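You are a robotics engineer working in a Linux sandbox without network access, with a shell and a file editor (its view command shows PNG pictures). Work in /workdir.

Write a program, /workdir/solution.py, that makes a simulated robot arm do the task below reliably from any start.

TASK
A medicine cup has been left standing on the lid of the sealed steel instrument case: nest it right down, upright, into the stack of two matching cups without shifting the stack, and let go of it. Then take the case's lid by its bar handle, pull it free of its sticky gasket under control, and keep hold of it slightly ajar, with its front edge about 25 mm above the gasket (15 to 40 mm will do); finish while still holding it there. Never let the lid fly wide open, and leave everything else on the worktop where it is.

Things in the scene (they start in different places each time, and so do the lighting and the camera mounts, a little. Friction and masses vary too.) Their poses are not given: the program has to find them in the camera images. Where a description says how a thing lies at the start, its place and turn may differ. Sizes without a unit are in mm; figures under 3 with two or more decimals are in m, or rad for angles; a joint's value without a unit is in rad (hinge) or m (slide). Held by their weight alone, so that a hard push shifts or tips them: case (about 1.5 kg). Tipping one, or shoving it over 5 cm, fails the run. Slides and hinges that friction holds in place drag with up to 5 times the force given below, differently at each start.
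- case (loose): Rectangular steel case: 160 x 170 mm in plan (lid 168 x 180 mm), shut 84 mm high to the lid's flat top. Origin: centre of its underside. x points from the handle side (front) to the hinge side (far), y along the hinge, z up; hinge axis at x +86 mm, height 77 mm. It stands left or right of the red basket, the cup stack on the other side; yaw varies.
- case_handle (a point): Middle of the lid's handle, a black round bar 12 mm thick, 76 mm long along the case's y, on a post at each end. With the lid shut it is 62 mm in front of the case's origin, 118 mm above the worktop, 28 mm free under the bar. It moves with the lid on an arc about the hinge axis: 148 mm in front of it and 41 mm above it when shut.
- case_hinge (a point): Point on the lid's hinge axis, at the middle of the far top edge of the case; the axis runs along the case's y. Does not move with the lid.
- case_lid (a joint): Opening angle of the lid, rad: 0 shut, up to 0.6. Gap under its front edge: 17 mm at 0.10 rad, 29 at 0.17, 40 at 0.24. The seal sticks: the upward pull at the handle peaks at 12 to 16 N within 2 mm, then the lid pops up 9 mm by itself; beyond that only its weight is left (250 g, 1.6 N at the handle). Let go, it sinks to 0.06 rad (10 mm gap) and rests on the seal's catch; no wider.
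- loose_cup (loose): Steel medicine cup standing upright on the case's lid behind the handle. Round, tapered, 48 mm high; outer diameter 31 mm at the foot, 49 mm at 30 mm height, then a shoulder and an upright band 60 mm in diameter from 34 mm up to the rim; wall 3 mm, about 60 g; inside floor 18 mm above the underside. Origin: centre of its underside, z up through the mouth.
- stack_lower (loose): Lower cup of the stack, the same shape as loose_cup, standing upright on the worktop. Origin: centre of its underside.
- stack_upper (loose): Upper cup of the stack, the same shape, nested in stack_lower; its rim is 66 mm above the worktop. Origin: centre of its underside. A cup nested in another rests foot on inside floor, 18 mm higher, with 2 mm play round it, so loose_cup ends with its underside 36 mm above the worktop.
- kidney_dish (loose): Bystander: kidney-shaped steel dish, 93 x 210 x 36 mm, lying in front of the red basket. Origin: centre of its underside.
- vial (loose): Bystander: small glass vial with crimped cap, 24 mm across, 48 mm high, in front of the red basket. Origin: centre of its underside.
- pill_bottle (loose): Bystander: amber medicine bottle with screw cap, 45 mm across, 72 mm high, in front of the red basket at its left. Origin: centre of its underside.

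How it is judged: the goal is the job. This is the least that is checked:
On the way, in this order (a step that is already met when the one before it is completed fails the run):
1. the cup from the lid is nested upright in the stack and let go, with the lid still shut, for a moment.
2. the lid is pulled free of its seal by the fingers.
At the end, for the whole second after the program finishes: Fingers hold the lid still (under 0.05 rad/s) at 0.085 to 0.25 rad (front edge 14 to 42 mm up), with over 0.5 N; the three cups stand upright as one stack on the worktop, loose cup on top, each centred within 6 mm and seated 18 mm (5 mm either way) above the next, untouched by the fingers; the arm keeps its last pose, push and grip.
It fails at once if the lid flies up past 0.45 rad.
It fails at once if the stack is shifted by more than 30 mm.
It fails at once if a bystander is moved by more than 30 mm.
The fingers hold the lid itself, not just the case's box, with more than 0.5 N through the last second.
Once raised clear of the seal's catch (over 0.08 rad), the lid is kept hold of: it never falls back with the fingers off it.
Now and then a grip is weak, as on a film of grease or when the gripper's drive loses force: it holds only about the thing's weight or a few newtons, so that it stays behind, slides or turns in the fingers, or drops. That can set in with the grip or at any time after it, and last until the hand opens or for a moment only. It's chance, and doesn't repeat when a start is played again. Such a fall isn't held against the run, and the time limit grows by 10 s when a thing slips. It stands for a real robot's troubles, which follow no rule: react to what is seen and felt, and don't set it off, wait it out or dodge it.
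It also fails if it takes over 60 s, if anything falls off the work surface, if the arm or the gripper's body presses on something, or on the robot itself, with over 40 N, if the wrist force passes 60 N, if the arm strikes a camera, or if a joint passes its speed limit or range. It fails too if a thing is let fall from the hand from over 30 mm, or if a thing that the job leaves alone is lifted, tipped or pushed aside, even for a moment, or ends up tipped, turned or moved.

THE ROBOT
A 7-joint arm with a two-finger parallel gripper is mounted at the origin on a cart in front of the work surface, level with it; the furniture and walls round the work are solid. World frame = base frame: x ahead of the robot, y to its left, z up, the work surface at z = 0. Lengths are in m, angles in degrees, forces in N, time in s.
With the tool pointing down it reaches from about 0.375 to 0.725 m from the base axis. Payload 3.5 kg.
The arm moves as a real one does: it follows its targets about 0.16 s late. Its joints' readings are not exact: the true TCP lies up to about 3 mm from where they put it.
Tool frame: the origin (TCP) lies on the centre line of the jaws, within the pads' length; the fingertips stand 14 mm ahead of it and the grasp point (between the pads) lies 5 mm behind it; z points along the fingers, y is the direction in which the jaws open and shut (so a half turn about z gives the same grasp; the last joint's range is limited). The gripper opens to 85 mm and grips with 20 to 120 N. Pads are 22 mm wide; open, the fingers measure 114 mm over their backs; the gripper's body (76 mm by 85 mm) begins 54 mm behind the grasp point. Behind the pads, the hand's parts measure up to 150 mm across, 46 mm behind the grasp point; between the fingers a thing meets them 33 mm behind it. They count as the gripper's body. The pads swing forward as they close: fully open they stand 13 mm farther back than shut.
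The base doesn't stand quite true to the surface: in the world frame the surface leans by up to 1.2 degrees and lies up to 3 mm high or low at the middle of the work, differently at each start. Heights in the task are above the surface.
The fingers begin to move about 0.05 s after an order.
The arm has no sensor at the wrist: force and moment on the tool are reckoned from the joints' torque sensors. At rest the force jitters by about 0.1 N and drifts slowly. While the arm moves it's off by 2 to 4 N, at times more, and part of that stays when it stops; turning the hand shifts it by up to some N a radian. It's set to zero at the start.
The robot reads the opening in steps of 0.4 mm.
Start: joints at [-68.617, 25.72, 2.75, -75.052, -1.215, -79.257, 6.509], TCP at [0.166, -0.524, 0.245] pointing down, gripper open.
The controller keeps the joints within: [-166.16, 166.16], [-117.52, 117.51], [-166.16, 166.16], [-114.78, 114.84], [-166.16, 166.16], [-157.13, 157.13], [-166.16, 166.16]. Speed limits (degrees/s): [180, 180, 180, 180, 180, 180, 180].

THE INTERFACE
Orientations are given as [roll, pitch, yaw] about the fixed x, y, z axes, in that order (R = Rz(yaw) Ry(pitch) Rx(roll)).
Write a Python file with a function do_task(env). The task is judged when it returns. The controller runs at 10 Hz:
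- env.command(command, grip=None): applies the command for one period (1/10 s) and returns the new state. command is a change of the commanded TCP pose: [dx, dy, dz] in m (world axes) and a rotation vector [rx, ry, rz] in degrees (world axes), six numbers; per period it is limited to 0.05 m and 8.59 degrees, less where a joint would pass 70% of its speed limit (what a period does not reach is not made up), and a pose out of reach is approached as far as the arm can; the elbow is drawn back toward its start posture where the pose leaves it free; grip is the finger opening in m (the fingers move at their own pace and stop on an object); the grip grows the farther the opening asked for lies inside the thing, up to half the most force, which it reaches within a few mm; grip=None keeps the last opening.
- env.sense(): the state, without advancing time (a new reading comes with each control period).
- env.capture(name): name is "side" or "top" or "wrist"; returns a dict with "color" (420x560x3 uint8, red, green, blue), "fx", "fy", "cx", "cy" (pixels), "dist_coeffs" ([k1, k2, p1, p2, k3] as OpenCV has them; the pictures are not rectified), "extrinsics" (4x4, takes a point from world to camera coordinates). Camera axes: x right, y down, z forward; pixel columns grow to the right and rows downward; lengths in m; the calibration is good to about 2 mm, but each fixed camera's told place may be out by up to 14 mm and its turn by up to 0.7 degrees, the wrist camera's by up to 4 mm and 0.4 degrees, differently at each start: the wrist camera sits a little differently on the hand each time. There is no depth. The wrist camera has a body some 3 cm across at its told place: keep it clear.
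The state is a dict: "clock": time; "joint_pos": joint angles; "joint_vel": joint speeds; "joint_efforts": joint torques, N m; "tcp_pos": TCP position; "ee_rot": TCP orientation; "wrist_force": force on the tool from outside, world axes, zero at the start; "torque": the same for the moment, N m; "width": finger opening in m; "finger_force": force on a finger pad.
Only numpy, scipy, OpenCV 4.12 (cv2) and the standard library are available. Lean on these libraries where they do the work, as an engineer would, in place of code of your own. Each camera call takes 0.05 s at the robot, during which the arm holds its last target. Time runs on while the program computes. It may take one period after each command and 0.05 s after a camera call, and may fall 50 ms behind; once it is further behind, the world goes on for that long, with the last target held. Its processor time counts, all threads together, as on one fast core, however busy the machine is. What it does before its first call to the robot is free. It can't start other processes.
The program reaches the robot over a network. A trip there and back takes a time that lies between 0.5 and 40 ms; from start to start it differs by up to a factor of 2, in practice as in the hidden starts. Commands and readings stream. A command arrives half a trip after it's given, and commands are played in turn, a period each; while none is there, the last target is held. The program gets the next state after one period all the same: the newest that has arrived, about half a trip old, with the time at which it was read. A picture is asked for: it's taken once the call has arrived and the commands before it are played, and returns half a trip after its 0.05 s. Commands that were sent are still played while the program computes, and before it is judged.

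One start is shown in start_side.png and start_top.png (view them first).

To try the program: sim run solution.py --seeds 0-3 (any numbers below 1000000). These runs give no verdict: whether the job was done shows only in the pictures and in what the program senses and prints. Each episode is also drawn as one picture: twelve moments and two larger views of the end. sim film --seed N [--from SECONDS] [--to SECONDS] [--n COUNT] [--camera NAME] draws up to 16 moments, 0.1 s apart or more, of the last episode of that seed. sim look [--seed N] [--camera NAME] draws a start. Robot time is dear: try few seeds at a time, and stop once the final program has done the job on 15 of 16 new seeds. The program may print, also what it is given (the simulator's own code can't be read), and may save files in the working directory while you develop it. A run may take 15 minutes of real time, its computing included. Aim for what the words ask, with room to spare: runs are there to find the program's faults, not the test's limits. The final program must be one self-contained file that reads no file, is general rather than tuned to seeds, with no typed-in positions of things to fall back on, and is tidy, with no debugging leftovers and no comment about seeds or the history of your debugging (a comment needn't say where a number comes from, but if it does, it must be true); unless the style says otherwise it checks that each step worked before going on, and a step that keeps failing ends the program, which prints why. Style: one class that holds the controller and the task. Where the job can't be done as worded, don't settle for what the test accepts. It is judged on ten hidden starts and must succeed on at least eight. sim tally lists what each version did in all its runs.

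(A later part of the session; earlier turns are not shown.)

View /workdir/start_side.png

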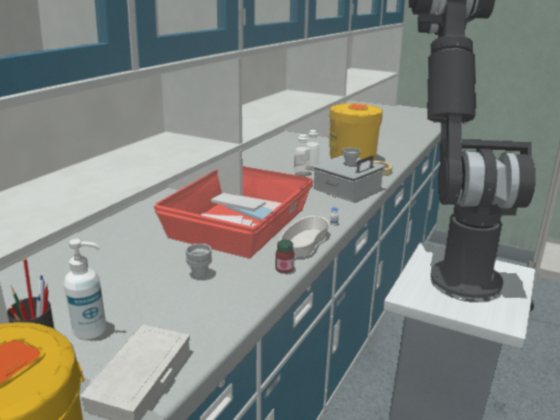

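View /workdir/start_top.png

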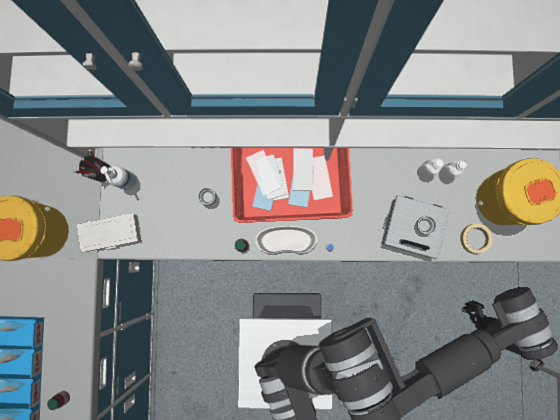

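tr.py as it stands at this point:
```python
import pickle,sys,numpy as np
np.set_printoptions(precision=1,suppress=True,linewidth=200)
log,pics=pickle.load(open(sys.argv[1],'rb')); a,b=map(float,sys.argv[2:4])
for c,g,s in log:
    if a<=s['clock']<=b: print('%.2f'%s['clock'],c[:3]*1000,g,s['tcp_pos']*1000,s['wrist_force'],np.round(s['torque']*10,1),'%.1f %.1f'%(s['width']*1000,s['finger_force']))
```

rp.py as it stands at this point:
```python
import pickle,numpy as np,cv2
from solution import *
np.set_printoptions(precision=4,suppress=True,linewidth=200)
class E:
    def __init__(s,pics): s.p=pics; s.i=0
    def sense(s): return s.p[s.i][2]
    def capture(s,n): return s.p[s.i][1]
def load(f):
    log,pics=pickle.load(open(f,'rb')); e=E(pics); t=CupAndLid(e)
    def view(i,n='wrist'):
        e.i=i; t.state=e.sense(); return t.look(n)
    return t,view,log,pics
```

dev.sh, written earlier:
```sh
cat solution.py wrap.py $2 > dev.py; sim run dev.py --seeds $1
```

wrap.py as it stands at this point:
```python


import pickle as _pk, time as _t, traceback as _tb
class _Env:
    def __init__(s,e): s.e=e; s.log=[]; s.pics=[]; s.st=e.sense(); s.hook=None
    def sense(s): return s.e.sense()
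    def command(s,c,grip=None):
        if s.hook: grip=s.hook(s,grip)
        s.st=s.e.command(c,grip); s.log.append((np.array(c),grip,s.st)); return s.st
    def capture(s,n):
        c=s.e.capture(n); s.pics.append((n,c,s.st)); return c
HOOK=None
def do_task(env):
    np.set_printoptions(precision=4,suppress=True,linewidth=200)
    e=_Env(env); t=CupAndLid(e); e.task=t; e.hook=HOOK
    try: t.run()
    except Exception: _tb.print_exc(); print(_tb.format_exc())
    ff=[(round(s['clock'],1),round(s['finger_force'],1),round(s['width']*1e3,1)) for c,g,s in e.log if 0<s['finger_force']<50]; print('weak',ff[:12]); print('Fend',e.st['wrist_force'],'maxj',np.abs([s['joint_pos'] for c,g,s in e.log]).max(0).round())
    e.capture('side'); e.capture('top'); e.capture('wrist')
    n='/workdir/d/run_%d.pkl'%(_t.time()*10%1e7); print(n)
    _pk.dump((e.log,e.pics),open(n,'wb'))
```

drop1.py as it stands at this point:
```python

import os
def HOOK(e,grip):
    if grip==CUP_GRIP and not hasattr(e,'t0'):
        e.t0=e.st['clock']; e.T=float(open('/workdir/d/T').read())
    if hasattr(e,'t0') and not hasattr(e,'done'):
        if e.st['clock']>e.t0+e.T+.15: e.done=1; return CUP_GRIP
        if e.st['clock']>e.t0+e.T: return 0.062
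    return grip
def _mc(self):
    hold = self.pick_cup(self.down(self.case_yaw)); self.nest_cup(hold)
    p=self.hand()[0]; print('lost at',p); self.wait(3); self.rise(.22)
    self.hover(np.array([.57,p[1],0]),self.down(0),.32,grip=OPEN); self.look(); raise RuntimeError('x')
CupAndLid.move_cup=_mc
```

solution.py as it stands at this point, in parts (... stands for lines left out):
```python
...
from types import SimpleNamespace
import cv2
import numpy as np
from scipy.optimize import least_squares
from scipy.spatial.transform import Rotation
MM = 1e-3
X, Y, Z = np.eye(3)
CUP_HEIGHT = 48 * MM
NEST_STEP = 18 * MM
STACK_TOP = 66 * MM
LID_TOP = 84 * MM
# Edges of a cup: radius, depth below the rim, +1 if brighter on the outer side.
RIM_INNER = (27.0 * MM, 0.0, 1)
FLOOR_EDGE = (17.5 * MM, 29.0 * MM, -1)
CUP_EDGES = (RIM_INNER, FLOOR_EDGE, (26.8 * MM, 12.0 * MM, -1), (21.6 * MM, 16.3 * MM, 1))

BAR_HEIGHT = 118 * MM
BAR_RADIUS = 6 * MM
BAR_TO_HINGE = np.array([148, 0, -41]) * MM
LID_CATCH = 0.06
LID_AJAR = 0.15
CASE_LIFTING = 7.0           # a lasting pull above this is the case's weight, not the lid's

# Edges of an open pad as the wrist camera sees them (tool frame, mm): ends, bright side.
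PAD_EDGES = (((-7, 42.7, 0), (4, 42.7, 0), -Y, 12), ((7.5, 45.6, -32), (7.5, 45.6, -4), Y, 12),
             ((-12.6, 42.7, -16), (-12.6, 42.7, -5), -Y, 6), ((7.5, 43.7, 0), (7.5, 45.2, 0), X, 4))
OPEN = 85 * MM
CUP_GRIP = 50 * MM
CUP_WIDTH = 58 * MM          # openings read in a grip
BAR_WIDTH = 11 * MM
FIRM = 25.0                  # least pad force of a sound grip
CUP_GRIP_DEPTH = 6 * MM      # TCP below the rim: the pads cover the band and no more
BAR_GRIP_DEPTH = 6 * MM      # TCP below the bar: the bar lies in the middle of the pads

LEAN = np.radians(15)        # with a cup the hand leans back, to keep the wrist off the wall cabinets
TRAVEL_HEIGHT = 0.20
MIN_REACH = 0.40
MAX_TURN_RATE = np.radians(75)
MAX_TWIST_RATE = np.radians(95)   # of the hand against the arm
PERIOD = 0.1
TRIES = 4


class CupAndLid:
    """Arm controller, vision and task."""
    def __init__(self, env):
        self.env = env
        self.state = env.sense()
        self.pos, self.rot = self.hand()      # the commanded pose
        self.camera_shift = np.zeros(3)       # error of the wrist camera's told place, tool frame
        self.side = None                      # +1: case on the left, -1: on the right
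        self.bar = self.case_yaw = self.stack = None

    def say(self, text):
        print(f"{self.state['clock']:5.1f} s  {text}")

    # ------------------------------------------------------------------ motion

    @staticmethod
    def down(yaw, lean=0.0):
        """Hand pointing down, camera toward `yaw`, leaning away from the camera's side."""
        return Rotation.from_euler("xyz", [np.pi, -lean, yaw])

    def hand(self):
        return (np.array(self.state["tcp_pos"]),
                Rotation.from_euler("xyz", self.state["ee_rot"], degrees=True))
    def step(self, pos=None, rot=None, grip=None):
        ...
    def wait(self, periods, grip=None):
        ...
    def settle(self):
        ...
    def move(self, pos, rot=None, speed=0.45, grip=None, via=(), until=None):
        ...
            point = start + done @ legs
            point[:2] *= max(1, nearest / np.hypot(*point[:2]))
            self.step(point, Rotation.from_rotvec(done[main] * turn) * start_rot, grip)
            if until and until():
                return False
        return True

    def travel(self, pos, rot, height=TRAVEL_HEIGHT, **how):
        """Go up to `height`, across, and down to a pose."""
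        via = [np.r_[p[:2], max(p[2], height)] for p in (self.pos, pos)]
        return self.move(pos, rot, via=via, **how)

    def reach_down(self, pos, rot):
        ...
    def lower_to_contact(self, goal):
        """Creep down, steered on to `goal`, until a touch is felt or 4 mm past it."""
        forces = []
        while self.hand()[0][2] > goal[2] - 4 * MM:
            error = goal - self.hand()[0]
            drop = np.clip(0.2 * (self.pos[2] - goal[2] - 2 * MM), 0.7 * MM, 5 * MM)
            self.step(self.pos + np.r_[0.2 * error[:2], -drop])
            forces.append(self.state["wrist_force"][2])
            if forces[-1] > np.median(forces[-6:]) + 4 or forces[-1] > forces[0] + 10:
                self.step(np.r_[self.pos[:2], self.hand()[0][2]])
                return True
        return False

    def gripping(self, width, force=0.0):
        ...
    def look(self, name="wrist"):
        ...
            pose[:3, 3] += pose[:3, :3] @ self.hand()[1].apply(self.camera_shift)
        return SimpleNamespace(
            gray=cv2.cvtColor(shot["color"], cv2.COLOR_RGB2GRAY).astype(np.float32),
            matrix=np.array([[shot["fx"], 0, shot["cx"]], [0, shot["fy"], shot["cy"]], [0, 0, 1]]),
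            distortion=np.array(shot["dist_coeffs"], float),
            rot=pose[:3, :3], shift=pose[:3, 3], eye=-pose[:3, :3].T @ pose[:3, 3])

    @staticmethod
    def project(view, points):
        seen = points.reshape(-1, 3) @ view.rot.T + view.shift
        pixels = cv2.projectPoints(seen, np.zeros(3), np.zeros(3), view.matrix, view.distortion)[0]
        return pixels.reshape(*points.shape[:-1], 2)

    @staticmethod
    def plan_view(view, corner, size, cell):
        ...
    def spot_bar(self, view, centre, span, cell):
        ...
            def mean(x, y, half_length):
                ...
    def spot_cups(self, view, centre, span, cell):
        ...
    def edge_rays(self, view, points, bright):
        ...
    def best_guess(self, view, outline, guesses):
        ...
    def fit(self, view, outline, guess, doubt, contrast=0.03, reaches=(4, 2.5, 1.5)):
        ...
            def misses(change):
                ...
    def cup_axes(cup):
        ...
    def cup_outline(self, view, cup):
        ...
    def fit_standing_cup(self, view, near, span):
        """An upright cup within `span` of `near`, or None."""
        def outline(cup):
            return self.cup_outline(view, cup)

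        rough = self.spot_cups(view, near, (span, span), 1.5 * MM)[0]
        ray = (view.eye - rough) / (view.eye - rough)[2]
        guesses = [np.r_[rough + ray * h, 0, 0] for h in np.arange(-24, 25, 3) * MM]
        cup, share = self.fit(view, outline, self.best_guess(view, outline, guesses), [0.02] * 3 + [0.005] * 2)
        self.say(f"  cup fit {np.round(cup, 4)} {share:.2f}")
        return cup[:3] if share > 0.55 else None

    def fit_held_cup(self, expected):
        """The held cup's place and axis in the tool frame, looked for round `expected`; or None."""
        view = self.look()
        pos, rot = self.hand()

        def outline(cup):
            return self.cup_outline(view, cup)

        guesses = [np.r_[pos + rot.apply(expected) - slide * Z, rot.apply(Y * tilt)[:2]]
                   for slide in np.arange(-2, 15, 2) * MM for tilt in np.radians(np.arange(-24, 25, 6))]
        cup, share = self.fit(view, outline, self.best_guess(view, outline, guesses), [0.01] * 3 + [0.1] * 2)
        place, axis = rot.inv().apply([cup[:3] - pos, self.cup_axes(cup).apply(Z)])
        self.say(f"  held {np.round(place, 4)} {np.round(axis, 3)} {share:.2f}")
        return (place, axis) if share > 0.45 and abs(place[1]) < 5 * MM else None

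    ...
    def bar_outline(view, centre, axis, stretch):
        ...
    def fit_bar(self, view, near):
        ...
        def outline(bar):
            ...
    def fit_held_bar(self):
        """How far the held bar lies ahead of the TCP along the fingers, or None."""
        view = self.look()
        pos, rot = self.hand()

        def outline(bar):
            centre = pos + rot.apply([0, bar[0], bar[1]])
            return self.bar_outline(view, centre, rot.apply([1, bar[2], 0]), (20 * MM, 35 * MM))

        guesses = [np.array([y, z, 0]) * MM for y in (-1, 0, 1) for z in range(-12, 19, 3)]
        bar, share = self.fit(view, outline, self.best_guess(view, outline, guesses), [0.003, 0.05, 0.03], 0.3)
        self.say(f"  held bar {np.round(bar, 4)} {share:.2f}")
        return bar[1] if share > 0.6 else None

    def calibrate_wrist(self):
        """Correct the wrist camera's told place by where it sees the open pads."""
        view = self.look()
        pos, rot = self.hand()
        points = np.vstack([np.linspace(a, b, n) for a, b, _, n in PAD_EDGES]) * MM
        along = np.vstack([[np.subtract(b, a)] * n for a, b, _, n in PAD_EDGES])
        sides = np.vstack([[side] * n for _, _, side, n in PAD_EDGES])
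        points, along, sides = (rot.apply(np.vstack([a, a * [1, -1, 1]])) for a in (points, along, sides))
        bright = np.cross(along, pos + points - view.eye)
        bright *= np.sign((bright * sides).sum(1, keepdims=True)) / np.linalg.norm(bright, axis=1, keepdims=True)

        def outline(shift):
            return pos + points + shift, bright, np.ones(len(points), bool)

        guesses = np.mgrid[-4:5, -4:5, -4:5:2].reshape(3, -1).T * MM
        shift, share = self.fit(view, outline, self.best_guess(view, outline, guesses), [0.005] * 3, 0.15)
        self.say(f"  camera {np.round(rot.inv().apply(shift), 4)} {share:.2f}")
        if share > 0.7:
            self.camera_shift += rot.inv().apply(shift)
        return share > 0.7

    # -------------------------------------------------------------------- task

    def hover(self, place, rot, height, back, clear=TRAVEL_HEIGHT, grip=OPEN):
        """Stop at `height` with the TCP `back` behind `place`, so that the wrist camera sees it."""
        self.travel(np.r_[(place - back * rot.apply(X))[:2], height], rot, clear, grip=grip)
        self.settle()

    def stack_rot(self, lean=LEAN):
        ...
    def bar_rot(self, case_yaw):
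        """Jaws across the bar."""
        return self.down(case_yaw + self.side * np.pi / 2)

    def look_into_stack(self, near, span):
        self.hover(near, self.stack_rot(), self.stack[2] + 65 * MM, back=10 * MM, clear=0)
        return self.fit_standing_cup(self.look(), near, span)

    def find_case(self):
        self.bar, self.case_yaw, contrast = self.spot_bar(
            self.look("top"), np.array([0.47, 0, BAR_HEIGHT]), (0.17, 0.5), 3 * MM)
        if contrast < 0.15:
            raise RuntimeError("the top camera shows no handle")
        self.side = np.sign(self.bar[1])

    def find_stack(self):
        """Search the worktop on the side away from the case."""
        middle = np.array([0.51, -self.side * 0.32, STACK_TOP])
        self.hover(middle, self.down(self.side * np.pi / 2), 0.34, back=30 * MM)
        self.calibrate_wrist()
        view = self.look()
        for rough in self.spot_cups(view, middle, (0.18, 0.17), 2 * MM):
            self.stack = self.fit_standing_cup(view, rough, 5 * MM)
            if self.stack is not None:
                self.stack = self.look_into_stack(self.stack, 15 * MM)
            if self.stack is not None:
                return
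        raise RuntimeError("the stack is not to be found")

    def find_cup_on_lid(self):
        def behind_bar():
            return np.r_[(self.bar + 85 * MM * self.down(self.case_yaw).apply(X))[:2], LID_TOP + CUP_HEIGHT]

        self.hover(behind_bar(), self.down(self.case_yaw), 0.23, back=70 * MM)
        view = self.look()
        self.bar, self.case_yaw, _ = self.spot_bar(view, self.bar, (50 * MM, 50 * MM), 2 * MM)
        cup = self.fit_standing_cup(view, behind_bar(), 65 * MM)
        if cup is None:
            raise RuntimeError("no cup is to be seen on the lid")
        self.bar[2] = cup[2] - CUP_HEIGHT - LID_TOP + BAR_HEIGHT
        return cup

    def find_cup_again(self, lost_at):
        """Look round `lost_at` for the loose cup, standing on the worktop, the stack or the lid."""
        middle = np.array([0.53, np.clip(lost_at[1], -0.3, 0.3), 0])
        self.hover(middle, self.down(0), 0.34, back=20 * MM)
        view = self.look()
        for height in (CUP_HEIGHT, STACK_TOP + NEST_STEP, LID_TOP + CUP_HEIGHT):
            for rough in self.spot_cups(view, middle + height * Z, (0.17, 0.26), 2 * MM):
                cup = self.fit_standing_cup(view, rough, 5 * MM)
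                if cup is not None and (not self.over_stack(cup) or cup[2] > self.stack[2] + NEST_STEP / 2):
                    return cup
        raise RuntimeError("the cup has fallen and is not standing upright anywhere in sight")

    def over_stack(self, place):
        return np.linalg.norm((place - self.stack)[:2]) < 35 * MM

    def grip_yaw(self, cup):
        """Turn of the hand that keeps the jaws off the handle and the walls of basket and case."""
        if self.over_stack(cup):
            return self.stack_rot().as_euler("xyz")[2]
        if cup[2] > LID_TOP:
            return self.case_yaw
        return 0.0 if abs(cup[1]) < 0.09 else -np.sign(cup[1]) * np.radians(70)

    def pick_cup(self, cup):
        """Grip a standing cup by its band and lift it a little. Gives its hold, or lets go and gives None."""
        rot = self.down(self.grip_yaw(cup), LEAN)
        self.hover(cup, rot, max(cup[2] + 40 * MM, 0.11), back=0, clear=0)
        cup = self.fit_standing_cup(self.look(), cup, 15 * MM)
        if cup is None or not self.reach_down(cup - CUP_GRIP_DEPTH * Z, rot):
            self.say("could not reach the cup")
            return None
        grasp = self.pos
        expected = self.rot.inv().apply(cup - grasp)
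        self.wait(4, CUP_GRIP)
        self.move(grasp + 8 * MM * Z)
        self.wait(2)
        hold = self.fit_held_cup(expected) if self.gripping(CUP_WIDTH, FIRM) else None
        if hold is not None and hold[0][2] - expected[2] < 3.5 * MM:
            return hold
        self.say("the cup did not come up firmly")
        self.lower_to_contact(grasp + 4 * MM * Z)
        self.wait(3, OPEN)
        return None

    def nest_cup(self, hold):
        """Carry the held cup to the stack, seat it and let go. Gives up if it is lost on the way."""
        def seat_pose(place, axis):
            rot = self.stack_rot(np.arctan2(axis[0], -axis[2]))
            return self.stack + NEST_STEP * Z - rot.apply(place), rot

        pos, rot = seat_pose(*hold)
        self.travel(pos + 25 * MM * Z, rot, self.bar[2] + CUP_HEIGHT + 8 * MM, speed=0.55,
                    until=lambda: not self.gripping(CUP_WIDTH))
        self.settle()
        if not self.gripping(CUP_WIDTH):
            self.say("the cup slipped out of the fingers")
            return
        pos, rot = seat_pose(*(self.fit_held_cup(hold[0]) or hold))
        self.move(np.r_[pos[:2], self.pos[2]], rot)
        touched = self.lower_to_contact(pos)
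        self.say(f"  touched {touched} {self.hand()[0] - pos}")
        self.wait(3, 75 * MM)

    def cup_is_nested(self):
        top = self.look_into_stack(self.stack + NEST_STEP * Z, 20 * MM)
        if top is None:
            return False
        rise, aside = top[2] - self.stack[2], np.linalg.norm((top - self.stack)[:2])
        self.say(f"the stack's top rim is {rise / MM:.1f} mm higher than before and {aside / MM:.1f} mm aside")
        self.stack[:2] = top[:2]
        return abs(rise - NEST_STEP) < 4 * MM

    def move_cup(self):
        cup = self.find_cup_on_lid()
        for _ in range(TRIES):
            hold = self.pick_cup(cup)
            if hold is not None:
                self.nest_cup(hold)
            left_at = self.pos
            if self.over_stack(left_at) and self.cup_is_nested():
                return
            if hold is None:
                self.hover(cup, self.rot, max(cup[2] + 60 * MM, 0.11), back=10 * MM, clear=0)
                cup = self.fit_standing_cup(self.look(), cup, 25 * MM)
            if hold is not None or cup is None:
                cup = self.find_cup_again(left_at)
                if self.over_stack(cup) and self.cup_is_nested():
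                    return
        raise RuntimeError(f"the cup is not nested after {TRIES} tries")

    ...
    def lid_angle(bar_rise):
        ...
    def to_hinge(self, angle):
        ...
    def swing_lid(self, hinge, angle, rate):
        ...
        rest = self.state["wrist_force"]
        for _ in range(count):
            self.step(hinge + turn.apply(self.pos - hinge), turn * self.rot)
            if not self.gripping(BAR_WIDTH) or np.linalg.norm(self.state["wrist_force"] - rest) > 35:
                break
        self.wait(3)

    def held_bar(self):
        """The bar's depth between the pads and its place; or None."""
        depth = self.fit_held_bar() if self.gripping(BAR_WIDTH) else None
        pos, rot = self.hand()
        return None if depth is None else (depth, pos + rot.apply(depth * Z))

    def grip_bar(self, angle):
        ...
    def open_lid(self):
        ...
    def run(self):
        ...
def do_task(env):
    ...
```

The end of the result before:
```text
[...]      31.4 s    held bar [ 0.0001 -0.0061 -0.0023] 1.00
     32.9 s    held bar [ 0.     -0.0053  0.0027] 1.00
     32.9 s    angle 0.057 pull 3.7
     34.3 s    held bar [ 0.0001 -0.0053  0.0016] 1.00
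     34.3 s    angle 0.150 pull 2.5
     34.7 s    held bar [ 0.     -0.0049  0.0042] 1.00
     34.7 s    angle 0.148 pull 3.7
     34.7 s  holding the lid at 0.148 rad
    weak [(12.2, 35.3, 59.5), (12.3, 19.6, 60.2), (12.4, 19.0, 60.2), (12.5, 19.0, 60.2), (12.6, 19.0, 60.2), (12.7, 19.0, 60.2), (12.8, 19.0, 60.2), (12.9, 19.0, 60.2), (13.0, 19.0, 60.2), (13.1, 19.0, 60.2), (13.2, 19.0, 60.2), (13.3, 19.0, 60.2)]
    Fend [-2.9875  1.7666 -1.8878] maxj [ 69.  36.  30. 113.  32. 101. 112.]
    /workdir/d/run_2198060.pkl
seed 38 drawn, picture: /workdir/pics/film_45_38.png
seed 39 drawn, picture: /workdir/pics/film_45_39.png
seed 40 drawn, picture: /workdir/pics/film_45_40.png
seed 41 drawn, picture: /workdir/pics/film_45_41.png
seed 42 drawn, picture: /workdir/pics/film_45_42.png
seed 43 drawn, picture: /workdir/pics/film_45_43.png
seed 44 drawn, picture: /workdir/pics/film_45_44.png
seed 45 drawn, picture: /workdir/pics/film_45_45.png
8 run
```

```bash
cd /workdir; python3 tr.py d/run_2198060.pkl 11.6 15; python3 tr.py d/run_2198055.pkl 12 14.5; python3 - <<'E'
from rp import *
for f in ('d/run_2198060.pkl','d/run_2198055.pkl'):
    t,view,log,pics=load(f)
    J=np.array([s['joint_vel'] for c,g,s in log]); k=np.unravel_index(abs(J).argmax(),J.shape); print(k,log[k[0]][2]['clock'],J[k[0]])
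E
mkdir -p old; mv pics/look_* old/; for s in 38 41 40 45; do sim look --seed $s --camera side; done; ls pics/look*
```

```text
11.66 [0. 0. 0.] None [481.2 405.  127.5] [-3.   2.   0.3] [-1.1 -0.7  6.5] 85.1 0.0
11.76 [0. 0. 0.] 0.05 [481.3 405.1 127.6] [-2.8  2.9  0.4] [-1.5 -0.6  6.3] 79.3 0.0
11.86 [0. 0. 0.] 0.05 [481.5 405.4 127.9] [-2.4  1.8 -0.6] [-2.2  0.1  5.2] 65.7 0.0
11.96 [0. 0. 0.] 0.05 [482.3 406.  128.7] [-2.2  2.3  4.7] [-1.1 -2.1  5.3] 58.4 64.3
12.06 [0. 0. 0.] 0.05 [482.2 405.9 128.8] [-1.3  1.8  2.6] [-2.  -1.9  4.5] 58.4 64.0
12.16 [0.  0.  2.3] None [482.  405.9 128.7] [-2.3  1.7 -0.7] [-2.2  0.3  4.9] 59.5 35.3
12.26 [0.  0.  4.1] None [481.6 406.  129.2] [-2.5  2.3  0. ] [-1.  -0.1  5.6] 60.2 19.6
12.36 [0.  0.  1.6] None [481.5 405.7 130.6] [-3.6  2.4 -1.3] [-3.5 -0.4  7.7] 60.2 19.0
12.46 [0. 0. 0.] None [481.6 405.7 132.9] [-3.1  1.6 -2.4] [-5.1  0.4  6.3] 60.2 19.0
12.56 [0. 0. 0.] None [481.7 405.8 134.5] [-1.5  0.8 -2. ] [-3.7  1.6  2.9] 60.2 19.0
12.66 [-0.1 -0.1 -0.7] None [481.8 405.8 135.3] [-2.7  1.3 -1.1] [-2.8  0.1  6. ] 60.2 19.0
12.76 [-0.1 -0.2 -0.7] None [481.6 405.5 135.5] [-2.3  1.2 -1.6] [-3.1  0.5  4.8] 60.2 19.0
12.86 [-0.1 -0.1 -0.7] None [481.6 405.4 135.6] [-2.1  1.4 -1.5] [-3.1  0.8  4.6] 60.2 19.0
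12.96 [-0.1 -0.1 -0.7] None [481.8 405.7 135.8] [-3.1  0.7 -0.8] [-1.5 -0.2  6. ] 60.2 19.0
13.06 [-0.1 -0.1 -0.7] None [482. 406. 136.] [-2.9  0.5 -0.3] [-0.3 -0.2  5.7] 60.2 19.0
13.16 [-0.2 -0.2 -0.7] None [482.2 406.2 135.6] [-4.1  0.2  0.4] [ 1.2 -1.5  7.6] 60.2 19.0
13.26 [-0.2 -0.2 -0.7] None [481.8 405.8 134.1] [-3.8 -0.1  1.1] [ 2.6 -1.5  7.1] 60.2 19.0
13.36 [-0.1 -0.2 -0.7] None [481.4 405.3 132.8] [-3.4 -0.1  0.5] [ 1.3 -1.   6.7] 60.2 19.0
13.46 [-0.  -0.1 -0.7] None [481.1 405.  131.6] [-3.9 -0.   0.1] [ 0.8 -1.4  7.4] 60.2 19.0
13.56 [ 0.   0.  -0.7] None [481.  404.8 130.7] [-2.8  0.1  0.1] [ 0.5 -0.4  5.3] 60.2 19.0
13.66 [ 0.   0.  -0.7] None [480.9 404.7 129.9] [-2.9  0.8 -1.2] [-2.3  0.2  5.8] 60.2 19.0
13.76 [ 0.1  0.1 -0.7] None [480.9 404.7 129.1] [-4.3  2.2 -0.9] [-2.7 -1.1  8.9] 60.2 19.0
13.86 [ 0.1  0.1 -0.7] None [480.9 404.7 128.4] [-5.3  1.6  0.4] [-0.2 -2.2 10.1] 60.2 19.0
13.96 [ 0.1  0.1 -0.7] None [481.1 404.8 127.9] [-4.3  1.1  1.9] [-0.7 -1.9  8.5] 60.2 18.8
14.06 [ 0.   0.  -0.7] None [481.2 404.8 127.2] [-4.3  2.2  2.3] [-0.6 -2.3  8.6] 60.2 18.9
14.16 [0. 0. 0.] 0.085 [481.  404.9 126.3] [-5.1  2.9  0.4] [-1.5 -2.3 10.5] 66.1 0.0
14.26 [0. 0. 0.] 0.085 [480.9 404.8 125.8] [-4.9  2.8 -0.5] [-2.6 -1.9 10.5] 79.6 0.0
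14.36 [0. 0. 0.] 0.085 [480.8 404.7 125.6] [-5.5  2.  -0. ] [-1.9 -2.2 10.9] 85.1 0.0
14.46 [-0.1 -0.   1.2] 0.085 [480.7 404.5 125.5] [-5.2  1.9  0.3] [-1.5 -2.5 10.8] 85.1 0.0
14.56 [-0.9 -0.1  8.7] 0.085 [480.3 404.3 125.6] [-4.6  1.8 -0.6] [-1.9 -1.5  9.5] 85.1 0.0
14.66 [-1.5 -0.2 14.3] 0.085 [479.3 403.9 130.2] [-3.1  1.4 -0.6] [-1.1 -0.4  6.1] 85.1 0.0
14.76 [-1.8 -0.2 16.4] 0.085 [478.8 403.9 142.5] [-2.9  1.6 -2.1] [-4.3  0.1  6. ] 85.1 0.0
14.86 [-1.6 -0.2 15.3] 0.085 [478.2 403.5 158. ] [-3.2  1.1 -0. ] [-1.2 -0.8  6.4] 85.1 0.0
14.96 [-1.2 -0.1 10.7] 0.085 [477.1 403.1 173. ] [-3.4  1.5 -0.8] [-3.4 -0.3  6.7] 85.1 0.0
12.01 [0. 0. 0.] 0.05 [505.7 313.9 131.2] [ 2.1  0.2 -0.2] [0.1 1.9 3.4] 79.3 0.0
12.11 [0. 0. 0.] 0.05 [506.1 314.2 131.5] [ 1.8 -0.8  0.1] [-0.2  1.5  0.9] 65.7 0.0
12.21 [0. 0. 0.] 0.05 [506.8 314.6 132.2] [ 2.5  0.9 -0.3] [1.8 2.3 3.9] 56.9 63.8
12.31 [0. 0. 0.] 0.05 [506.7 314.6 132.2] [1.6 0.6 1.1] [1.8 2.  2.8] 56.9 63.8
12.41 [0.  0.  2.3] None [506.6 314.6 132.2] [ 1.2  0.2 -0.7] [0.8 3.  2.5] 56.9 63.3
12.51 [0.  0.  4.1] None [506.4 314.7 132.9] [ 1.3 -0.2 -0.4] [0.1 2.  1.8] 58.4 3.2
12.61 [0.  0.  1.6] None [506.3 314.5 134.5] [ 1.8 -0.5  0. ] [-0.2  1.4  1.8] 58.4 1.8
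12.71 [0. 0. 0.] None [506.4 314.5 136.9] [ 2.1 -0.9  0.3] [-0.6  0.9  1.1] 58.4 1.6
12.81 [0. 0. 0.] None [506.5 314.5 138.5] [ 3.8 -1.5  0.3] [-0.4  1.4  2.3] 58.4 1.5
12.91 [-0.1 -0.1 -0.7] None [506.5 314.5 139.1] [ 4.3 -1.  -1. ] [1.3 3.7 4.3] 58.4 1.4
13.01 [-0.1 -0.1 -0.7] None [506.3 314.3 139.2] [ 4.3 -0.1 -0.4] [0.4 2.4 5.5] 58.4 1.5
13.11 [-0.1 -0.1 -0.7] None [506.2 314.2 139.4] [ 4.6 -0.5 -0.4] [0.4 2.5 5. ] 58.4 1.7
13.21 [-0.1 -0.1 -0.7] None [506.5 314.5 139.6] [ 3.5 -0.2 -1.2] [1.6 4.3 4.5] 58.4 1.7
13.31 [-0.1 -0.1 -0.7] None [506.8 314.7 139.7] [ 3.2 -0.1 -0.2] [0.6 3.1 4.5] 58.4 1.8
13.41 [-0.2 -0.2 -0.7] None [506.9 314.9 138.9] [ 3.3 -0.5 -0.8] [1.3 3.7 3.5] 58.4 1.8
13.51 [-0.2 -0.2 -0.7] None [506.5 314.6 137.6] [ 3.8 -0.8  0.5] [0.2 1.5 3.6] 58.4 2.4
13.61 [-0.1 -0.1 -0.7] None [506.  314.2 136.3] [ 2.7 -1.9 -0.4] [ 1.   2.4 -0. ] 58.4 1.8
13.71 [-0.  -0.1 -0.7] None [505.7 313.9 135.2] [ 2.  -2.  -0.9] [ 1.9  3.9 -1.3] 58.4 1.7
13.81 [ 0.   0.  -0.7] None [505.5 313.7 134.3] [ 2.5 -1.6  0.2] [0.3 1.6 0.5] 58.4 1.6
13.91 [ 0.1  0.  -0.7] None [505.4 313.6 133.5] [ 1.4 -0.4  0.9] [-0.9  0.2  0.8] 58.4 1.6
14.01 [ 0.1  0.1 -0.7] None [505.4 313.6 132.7] [ 1.5 -1.2  2.2] [-2.6 -2.4 -0.8] 58.4 1.6
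14.11 [ 0.1  0.1 -0.7] None [505.5 313.6 132. ] [ 3.1 -2.   1.9] [-2.3 -1.9  0.3] 58.4 1.5
14.21 [ 0.1  0.1 -0.7] None [505.5 313.6 131.3] [ 2.8 -2.3  3.1] [-3.8 -4.  -0.4] 58.4 1.5
14.31 [ 0.1  0.1 -0.7] None [505.6 313.7 130.6] [ 3.5 -1.9  2.6] [-3.2 -3.1  1.3] 58.4 1.7
14.41 [0. 0. 0.] 0.085 [505.6 313.7 129.9] [ 3.1 -2.1  2.2] [-3.3 -2.7  0.2] 64.2 0.0
(np.int64(201), np.int64(6)) 20.7083 [ -48.6913   -6.0521  -30.4176   -3.6481   38.1546  -10.8    -123.0492]
(np.int64(203), np.int64(6)) 20.9583 [ -64.9412    1.32    -15.1613    5.653    35.835   -17.7594 -124.8416]
picture: /workdir/pics/look_48.png
picture: /workdir/pics/look_49.png
picture: /workdir/pics/look_50.png
picture: /workdir/pics/look_51.png
pics/look_48.png
pics/look_49.png
pics/look_50.png
pics/look_51.png
```

```bash
cd /workdir; python3 - <<'E'
from rp import *
rows=[]
for f,k in (('d/run_2196781.pkl',48),('d/run_2196852.pkl',49),('d/run_2196991.pkl',50),('d/run_2198060.pkl',51)):
    t,view,log,pics=load(f); v=view(len(pics)-3,'side'); p=pics[-1][2]['tcp_pos']
    u=t.project(v,np.array([[p[0]+.05,p[1],.06]]))[0]
    a=cv2.imread(f'pics/look_{k}.png'); b=pics[-3][1]['color'][...,::-1].copy()
    c=[cv2.resize(cv2.getRectSubPix(x,(150,110),tuple(u.round())),None,fx=3.6,fy=3.6,interpolation=cv2.INTER_CUBIC) for x in (a,b,cv2.convertScaleAbs(cv2.absdiff(a,b),alpha=3))]
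    rows.append(np.hstack(c))
cv2.imwrite('m.png',np.vstack(rows))
E
```

View /workdir/m.png

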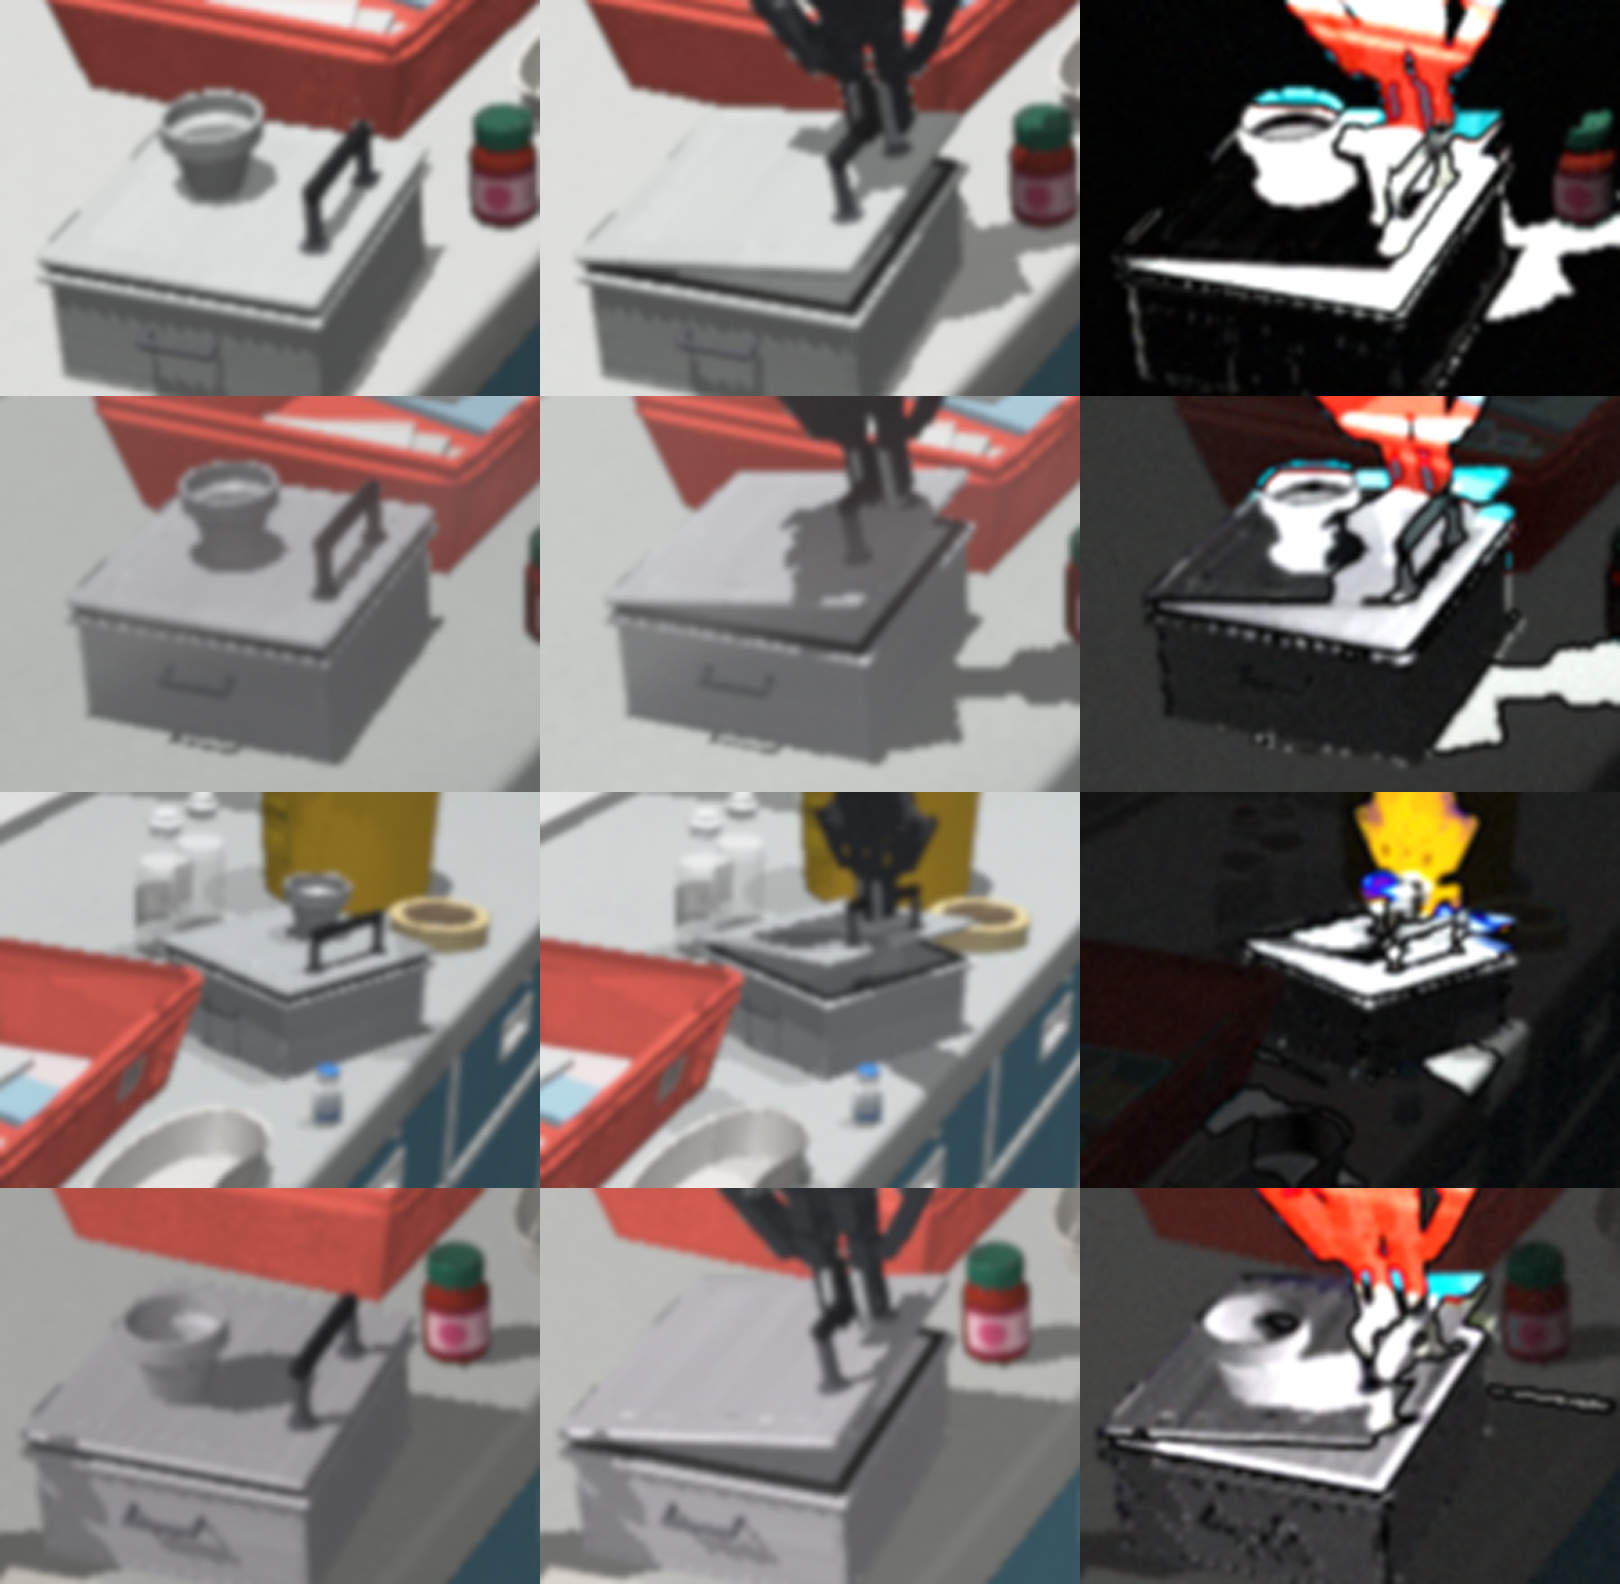

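```bash
cd /workdir; python3 - <<'E'
exec(open('ed.py').read())
import re
s=re.sub(r'\n *self\.say\(f"  [^\n]*','',s)
rep("LEAN = np.radians(15)        # with a cup the hand leans back, to keep the wrist off the wall cabinets\n","")
rep("np.radians(95)   # of","np.radians(80)   # of")
rep("        self.bar = self.case_yaw = self.stack = None\n","""        self.bar = None                       # middle of the handle with the lid shut
        self.case_yaw = None
        self.stack = None                     # the stack's top cup, before the loose one is added
        self.unloaded = None                  # vertical force read just before gripping the bar
""")
rep("    def travel(self, pos, rot, height=TRAVEL_HEIGHT, **how):","    def travel(self, pos, rot, height, **how):")
rep('''until a touch is felt or 4 mm past it."""''','''until a touch is felt or 4 mm past it."""''')
rep('''                self.step(np.r_[self.pos[:2], self.hand()[0][2]])
                return True
        return False
''','''                self.step(np.r_[self.pos[:2], self.hand()[0][2]])
                return
''')
rep("        while self.hand()[0][2] > goal[2] - 4 * MM:","        while self.pos[2] > goal[2] - 6 * MM:")
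rep("until a touch is felt or 4 mm past it","until a touch is felt or a little past it")
rep("        touched = self.lower_to_contact(pos)","        self.lower_to_contact(pos)")
rep("share > 0.55 else","share > 0.65 else")
rep("abs(place[1]) < 5 * MM","abs(place[1]) < 7 * MM")
rep("range(-12, 19, 3)","range(-18, 19, 3)")
rep('''        if share > 0.7:
            self.camera_shift += rot.inv().apply(shift)
        return share > 0.7
''','''        if share > 0.7:
            self.camera_shift += rot.inv().apply(shift)
        else:
            self.say("the pads are hard to see: going on with the camera's told place")
''')
sub("    # -------------------------------------------------------------------- task","    def find_case",'''    # ------------------------------------------------------------------- poses

    @staticmethod
    def lean_for(*places):
        """How far the hand leans back at these places, to keep the wrist off the wall cabinets."""
        return np.radians(np.interp(max(place[0] for place in places), (0.56, 0.62), (0, 15)))

    def stack_yaw(self):
        """Turned so that the fingers are clear of both the basket and the shelf."""
        return self.side * np.radians(35)

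    def grip_yaw(self, cup):
        """Turn of the hand that keeps the jaws off the handle and the walls of basket and case."""
        if self.over_stack(cup):
            return self.stack_yaw()
        if cup[2] > LID_TOP:
            return np.clip(self.stack_yaw(), self.case_yaw - 0.45, self.case_yaw + 0.45)
        return 0.0 if abs(cup[1]) < 0.09 else -np.sign(cup[1]) * np.radians(70)

    def bar_rot(self, case_yaw):
        """Jaws across the bar."""
        return self.down(case_yaw + self.side * np.pi / 2)

    def over_stack(self, place):
        return np.linalg.norm((place - self.stack)[:2]) < 35 * MM

    def hover(self, place, rot, height, back, grip=OPEN):
        """Stop at `height` with the TCP `back` behind `place`, so that the wrist camera sees it."""
        pos = np.r_[(place - back * rot.apply(X))[:2], height]
        far = np.linalg.norm((pos - self.pos)[:2]) > 80 * MM
        self.travel(pos, rot, TRAVEL_HEIGHT if far else 0, grip=grip)
        self.settle()

    # ----------------------------------------------------------- finding things

    def look_into_stack(self, near):
        """The top cup of the stack, seen from close above; or None."""
        self.hover(near, self.down(self.stack_yaw(), self.lean_for(near)), STACK_TOP + 68 * MM, back=15 * MM)
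        return self.fit_standing_cup(self.look(), near, 20 * MM)

''')
sub("    def find_stack(","    def pick_cup(",'''    def find_stack(self):
        """Search the worktop on the side away from the case."""
        middle = np.array([0.51, -self.side * 0.32, STACK_TOP])
        for turn, back in ((90, 30 * MM), (50, 10 * MM), (0, 10 * MM)):
            self.hover(middle, self.down(self.side * np.radians(turn)), SEARCH_HEIGHT, back)
            self.calibrate_wrist()
            view = self.look()
            for rough in self.spot_cups(view, middle, (0.18, 0.17), 2 * MM):
                cup = self.fit_standing_cup(view, rough, 5 * MM)
                self.stack = None if cup is None else self.look_into_stack(cup)
                if self.stack is not None:
                    return
        raise RuntimeError("the stack is not to be found")

    def find_cup_on_lid(self):
        def behind_bar():
            return np.r_[(self.bar + 85 * MM * self.down(self.case_yaw).apply(X))[:2], LID_TOP + CUP_HEIGHT]

        for back in (70 * MM, 30 * MM, 100 * MM):
            self.hover(behind_bar(), self.down(self.case_yaw), 0.23, back)
            view = self.look()
            bar, yaw, contrast = self.spot_bar(view, self.bar, (50 * MM, 50 * MM), 2 * MM)
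            if contrast > BAR_CONTRAST:
                self.bar, self.case_yaw = bar, yaw
            cup = self.fit_standing_cup(view, behind_bar(), 65 * MM)
            if cup is not None:
                self.bar[2] = cup[2] - CUP_HEIGHT - LID_TOP + BAR_HEIGHT
                return cup
        raise RuntimeError("no cup is to be seen on the lid")

    def find_cup_again(self, lost_at):
        """Look round `lost_at` for the loose cup, standing on the worktop, the stack or the lid."""
        for x, y in ((0.53, lost_at[1]), (0.47, lost_at[1] - self.side * 0.15)):
            middle = np.array([x, np.clip(y, -0.35, 0.35), 0])
            self.hover(middle, self.down(0), SEARCH_HEIGHT, back=20 * MM)
            view = self.look()
            for height in (CUP_HEIGHT, STACK_TOP + NEST_STEP, LID_TOP + CUP_HEIGHT):
                for rough in self.spot_cups(view, middle + height * Z, (0.17, 0.26), 2 * MM):
                    cup = self.fit_standing_cup(view, rough, 5 * MM)
                    if cup is not None and (not self.over_stack(cup) or cup[2] > self.stack[2] + NEST_STEP / 2):
                        return cup
        raise RuntimeError("the cup has fallen and is not standing upright anywhere in sight")

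    # ----------------------------------------------------------------- the cup

''')
rep("contrast < 0.15:","contrast < BAR_CONTRAST:")
rep("BAR_TO_HINGE =","BAR_CONTRAST = 0.15          # least step in log brightness from the bar to the lid\nBAR_TO_HINGE =")
rep("TRAVEL_HEIGHT = 0.20\n","TRAVEL_HEIGHT = 0.20\nSEARCH_HEIGHT = 0.34\n")
rep("self.down(self.grip_yaw(cup), LEAN)","self.down(self.grip_yaw(cup), self.lean_for(cup, self.stack))")
rep("back=0, clear=0)","back=0)")
rep("back=10 * MM, clear=0)","back=20 * MM)")
rep("< 3.5 * MM:\n            return hold","< 2.5 * MM:\n            return hold")
rep("self.stack_rot(np.arctan2(axis[0], -axis[2]))","self.down(self.stack_yaw(), np.arctan2(axis[0], -axis[2]))")
rep("self.look_into_stack(self.stack + NEST_STEP * Z, 20 * MM)","self.look_into_stack(self.stack + NEST_STEP * Z)")
rep("    @staticmethod\n    def lid_angle","    # ----------------------------------------------------------------- the lid\n\n    @staticmethod\n    def lid_angle")
sub("    def held_bar(","    def run(",'''    def held_bar(self, last_depth):
        """The bar's depth between the pads, and its place."""
        depth = self.fit_held_bar()
        if depth is None:
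            self.say("the bar is hard to see: going by the feel of the grip")
            depth = last_depth
        pos, rot = self.hand()
        return depth, pos + rot.apply(depth * Z)

    def grip_bar(self, angle):
        """Take hold of the bar of the lid, which rests at about `angle`."""
        near = self.bar + self.to_hinge(0) - self.to_hinge(angle)
        self.hover(near, self.bar_rot(self.case_yaw), near[2] + 50 * MM, back=20 * MM, grip=BAR_CLEAR)
        seen = self.fit_bar(self.look(), near)
        if seen is None:
            return False
        bar, self.case_yaw = seen
        if not self.reach_down(bar - BAR_GRIP_DEPTH * Z, self.bar_rot(self.case_yaw)):
            return False
        self.unloaded = self.state["wrist_force"][2]
        self.wait(4, 0.0)
        return self.gripping(BAR_WIDTH, FIRM)

    def raise_lid(self, depth, bar, shut_height):
        """Break the seal, raise the lid and see that it stays, with a check after each.

        Gives None if it is held ajar; otherwise lowers it and gives the angle at which it rests.
        """
        angle = self.lid_angle(bar[2] - shut_height)
        hinge = bar + self.to_hinge(angle)
        slid = depth
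        for goal, rate in ((LID_CATCH, 0.05), (LID_AJAR, 0.1), (LID_AJAR, 0.1)):
            self.swing_lid(hinge, goal - angle if goal - angle > 0.015 else 0.0, rate)
            if not self.gripping(BAR_WIDTH):
                self.say("the handle slipped out of the fingers")
                return LID_CATCH if angle > LID_CATCH / 3 else 0.0
            slid, bar = self.held_bar(slid)
            angle = self.lid_angle(bar[2] - shut_height)
            rest = LID_CATCH if angle > LID_CATCH / 3 else 0.0
            if slid - depth > 4 * MM or not self.gripping(BAR_WIDTH, FIRM):
                self.say("the grip on the handle is weak")
                break
            if abs(angle - goal) > 0.03 or self.unloaded - self.state["wrist_force"][2] > CASE_LIFTING:
                self.say("the lid does not come free")
                rest = 0.0 if goal == LID_CATCH else rest
                break
        else:
            self.say(f"holding the lid at {angle:.3f} rad")
            return None
        self.swing_lid(hinge, min(rest - angle, 0), 0.15)
        return rest

    def open_lid(self):
        angle, shut_height = 0.0, None
        for _ in range(TRIES):
            if self.grip_bar(angle):
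                depth, bar = self.held_bar(-BAR_GRIP_DEPTH)
                shut_height = bar[2] if shut_height is None else shut_height
                angle = self.raise_lid(depth, bar, shut_height)
                if angle is None:
                    return
            else:
                self.say("no firm hold on the handle")
            self.wait(3, BAR_CLEAR)
        raise RuntimeError(f"the lid is not held ajar after {TRIES} tries")

''')
rep("CUP_GRIP = 50 * MM\n","BAR_CLEAR = 40 * MM\nCUP_GRIP = 50 * MM\n")
save()
w=open('wrap.py').read()
w=w.replace("HOOK=None","""HOOK=None
_fit=CupAndLid.fit
def _f(self,*a,**k):
    r=_fit(self,*a,**k); self.shares=getattr(self,'shares',[])+[round(float(r[1]),2)]; return r
CupAndLid.fit=_f""").replace("print('weak',ff[:12])","print('weak',ff[:6],'shares',t.shares,'stack',t.stack,'bar',t.bar,t.case_yaw)")
w=w.replace("s.st=s.e.command(c,grip);","s.st=s.e.command(c,grip)\n        if getattr(s,'fake',0) and s.st['finger_force']>0: s.st=dict(s.st,finger_force=58.)\n       ")
open('wrap.py','w').write(w)
E
cat > drop2.py <<'E'

def HOOK(e,grip):
    if grip==CUP_GRIP and not hasattr(e,'t0'):
        e.t0=e.st['clock']; e.T,e.L,e.W,e.D=map(float,open('/workdir/d/T').read().split()); e.fake=1
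    if hasattr(e,'t0') and not hasattr(e,'done'):
        if e.st['clock']>e.t0+e.T+.15: e.done=1; return CUP_GRIP if grip is None else grip
        if e.st['clock']>e.t0+e.T: print('DROP',e.st['tcp_pos']); return 0.062
    if grip==0.0 and not hasattr(e,'t1'): e.t1=e.st['clock']
    if hasattr(e,'t1') and not hasattr(e,'done2'):
        if grip==BAR_CLEAR: e.done2=1
        elif e.st['clock']>e.t1+e.L+e.D: e.done2=1; return 0.0
        elif e.st['clock']>e.t1+e.L: return e.W
    return grip
E
echo "1.15 0.45 0.0115 9" > d/T; bash dev.sh 46 drop2.py;  echo "3.45 2.6 0.0119 0.25" > d/T; bash dev.sh 47 drop2.py
```

```text
seed 46: ran (37.43 s, 0.1 s of it while the program computed)
  peaks (forces smoothed over 0.04 s; joint_speed as a share of its limit): {'wrist_N': 14.14, 'joint_speed': 0.44}
  printed:
    DROP [0.4556 0.318  0.1394]
     13.6 s  the cup slipped out of the fingers
     26.7 s  the stack's top rim is 18.2 mm higher than before and 0.9 mm aside
     35.9 s  holding the lid at 0.157 rad
    weak [] shares [1.0, 0.99, 0.96, 0.98, 0.98, 0.98, 0.35, 0.39, 0.38, 0.98, 0.97, 0.98, 0.94, 0.97, 1.0, 1.0, 1.0, 1.0, 1.0] stack [ 0.5125 -0.3521  0.0701] bar [0.392  0.307  0.1136] -0.008448737457559382
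    Fend [ 1.647  -0.8907 -2.1342] maxj [ 69.  43.  30. 103.  15. 100. 112.]
    /workdir/d/run_2201284.pkl
seed 46 drawn, picture: /workdir/pics/film_46_46.png
1 run
seed 47: ran (27.99 s, 0.17 s of it while the program computed)
  peaks (forces smoothed over 0.04 s; joint_speed as a share of its limit): {'wrist_N': 6.46, 'joint_speed': 0.48}
  printed:
    DROP [ 0.412  -0.3031  0.1106]
     16.3 s  the cup slipped out of the fingers
     17.3 s  the stack's top rim is 17.6 mm higher than before and 2.5 mm aside
     26.5 s  holding the lid at 0.155 rad
    weak [] shares [0.99, 0.99, 0.99, 0.99, 1.0, 0.99, 0.99, 1.0, 1.0, 1.0, 1.0, 1.0] stack [ 0.4113 -0.3059  0.0672] bar [0.498  0.343  0.1132] -0.22243285067980262
    Fend [ 2.3696  6.5075 -4.5033] maxj [ 69.  43.  30. 100.  16. 101. 112.]
    /workdir/d/run_2202543.pkl
seed 47 drawn, picture: /workdir/pics/film_47_47.png
1 run
```

```bash
cd /workdir; python3 tr.py d/run_2202543.pkl 25 25.8; echo "99 0.45 0.0126 9" > d/T; bash dev.sh 48 drop2.py;  echo "2.55 2.8 0.0132 0.35" > d/T; bash dev.sh 49 drop2.py; echo "99 3.1 0.0128 9" > d/T; bash dev.sh 50 drop2.py
```

```text
25.03 [ 0.4 -0.1  1.4] None [496.2 334.7 117.7] [ 3.4  7.2 -2.9] [15.3 -7.2  5.6] 9.9 58.0
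25.13 [ 0.5 -0.1  1.4] None [496.7 334.6 119. ] [ 2.3  6.9 -2.9] [14.1 -4.5  3.9] 9.9 58.0
25.23 [ 0.5 -0.1  1.4] None [497.1 334.5 120.3] [ 2.6  7.7 -2.3] [16.  -6.6  4.2] 9.9 58.0
25.33 [ 0.5 -0.1  1.4] None [497.6 334.3 121.7] [ 1.3  7.  -2.4] [14.3 -3.1  3.9] 9.9 58.0
25.43 [ 0.5 -0.1  1.4] None [498.2 334.1 123.1] [ 0.8  7.5 -3.5] [14.9 -1.4  4.5] 9.9 58.0
25.53 [ 0.5 -0.1  1.4] None [498.7 334.  124.5] [ 1.4  8.3 -3. ] [16.8 -3.3  4.9] 9.9 58.0
25.63 [ 0.5 -0.1  1.4] 0.0119 [499.3 333.8 125.9] [ 1.4  8.8 -3. ] [17.7 -3.1  5. ] 11.7 58.0
25.73 [ 0.5 -0.1  1.4] 0.0119 [499.8 333.7 127.4] [ 0.9  8.4 -2.8] [17.3 -2.4  4.5] 11.7 58.0
seed 48: ran (37.83 s, 0.22 s of it while the program computed)
  peaks (forces smoothed over 0.04 s; joint_speed as a share of its limit): {'wrist_N': 12.76, 'joint_speed': 0.44}
  printed:
     20.7 s  the stack's top rim is 18.5 mm higher than before and 0.6 mm aside
     28.6 s  the grip on the handle is weak
     36.3 s  holding the lid at 0.149 rad
    weak [] shares [1.0, 0.95, 1.0, 0.99, 0.99, 0.98, 0.99, 0.99, 1.0, 1.0, 1.0, 0.98, 1.0, 1.0, 1.0, 1.0] stack [ 0.3905 -0.4057  0.0683] bar [0.407  0.356  0.1111] 0.05410226734238073
    Fend [-4.6458  1.5094 -1.7587] maxj [ 69.  37.  30. 108.  16. 101. 112.]
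    /workdir/d/run_2204144.pkl
seed 48 drawn, picture: /workdir/pics/film_48_48.png
1 run
seed 49: ran (44.01 s, 0.18 s of it while the program computed)
  peaks (forces smoothed over 0.04 s; joint_speed as a share of its limit): {'wrist_N': 12.6, 'joint_speed': 0.4}
  printed:
     12.9 s  the cup did not come up firmly
    DROP [0.5372 0.3383 0.1305]
     26.7 s  the stack's top rim is 17.9 mm higher than before and 0.7 mm aside
     35.5 s  the grip on the handle is weak
     42.5 s  holding the lid at 0.156 rad
    weak [] shares [0.99, 0.95, 0.99, 0.99, 0.96, 0.97, 0.97, 0.97, 0.98, 0.94, 0.96, 1.0, 1.0, 1.0, 1.0, 1.0, 1.0, 1.0, 1.0, 1.0] stack [ 0.4564 -0.3826  0.062 ] bar [0.457 0.302 0.125] 0.044862401257587996
    Fend [ 1.3793  1.087  -3.0396] maxj [ 69.  41.  30. 100.  15. 101. 113.]
    /workdir/d/run_2205858.pkl
seed 49 drawn, picture: /workdir/pics/film_49_49.png
1 run
seed 50: ran (36.8 s, 0.12 s of it while the program computed)
  peaks (forces smoothed over 0.04 s; joint_speed as a share of its limit): {'wrist_N': 9.35, 'joint_speed': 0.4}
  printed:
     19.0 s  the stack's top rim is 18.5 mm higher than before and 1.1 mm aside
     27.8 s  the grip on the handle is weak
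     35.3 s  holding the lid at 0.151 rad
    weak [] shares [1.0, 0.97, 0.99, 0.97, 1.0, 0.86, 0.94, 1.0, 0.98, 0.77, 0.83, 0.81, 0.98, 0.79, 0.73, 0.77, 0.77] stack [ 0.4247 -0.2419  0.0628] bar [0.44   0.354  0.1194] 0.260300164425715
    Fend [ 5.0219 -2.5127 -2.6182] maxj [ 69.  39.  30. 103.  15. 101. 112.]
    /workdir/d/run_2207187.pkl
seed 50 drawn, picture: /workdir/pics/film_50_50.png
1 run
```

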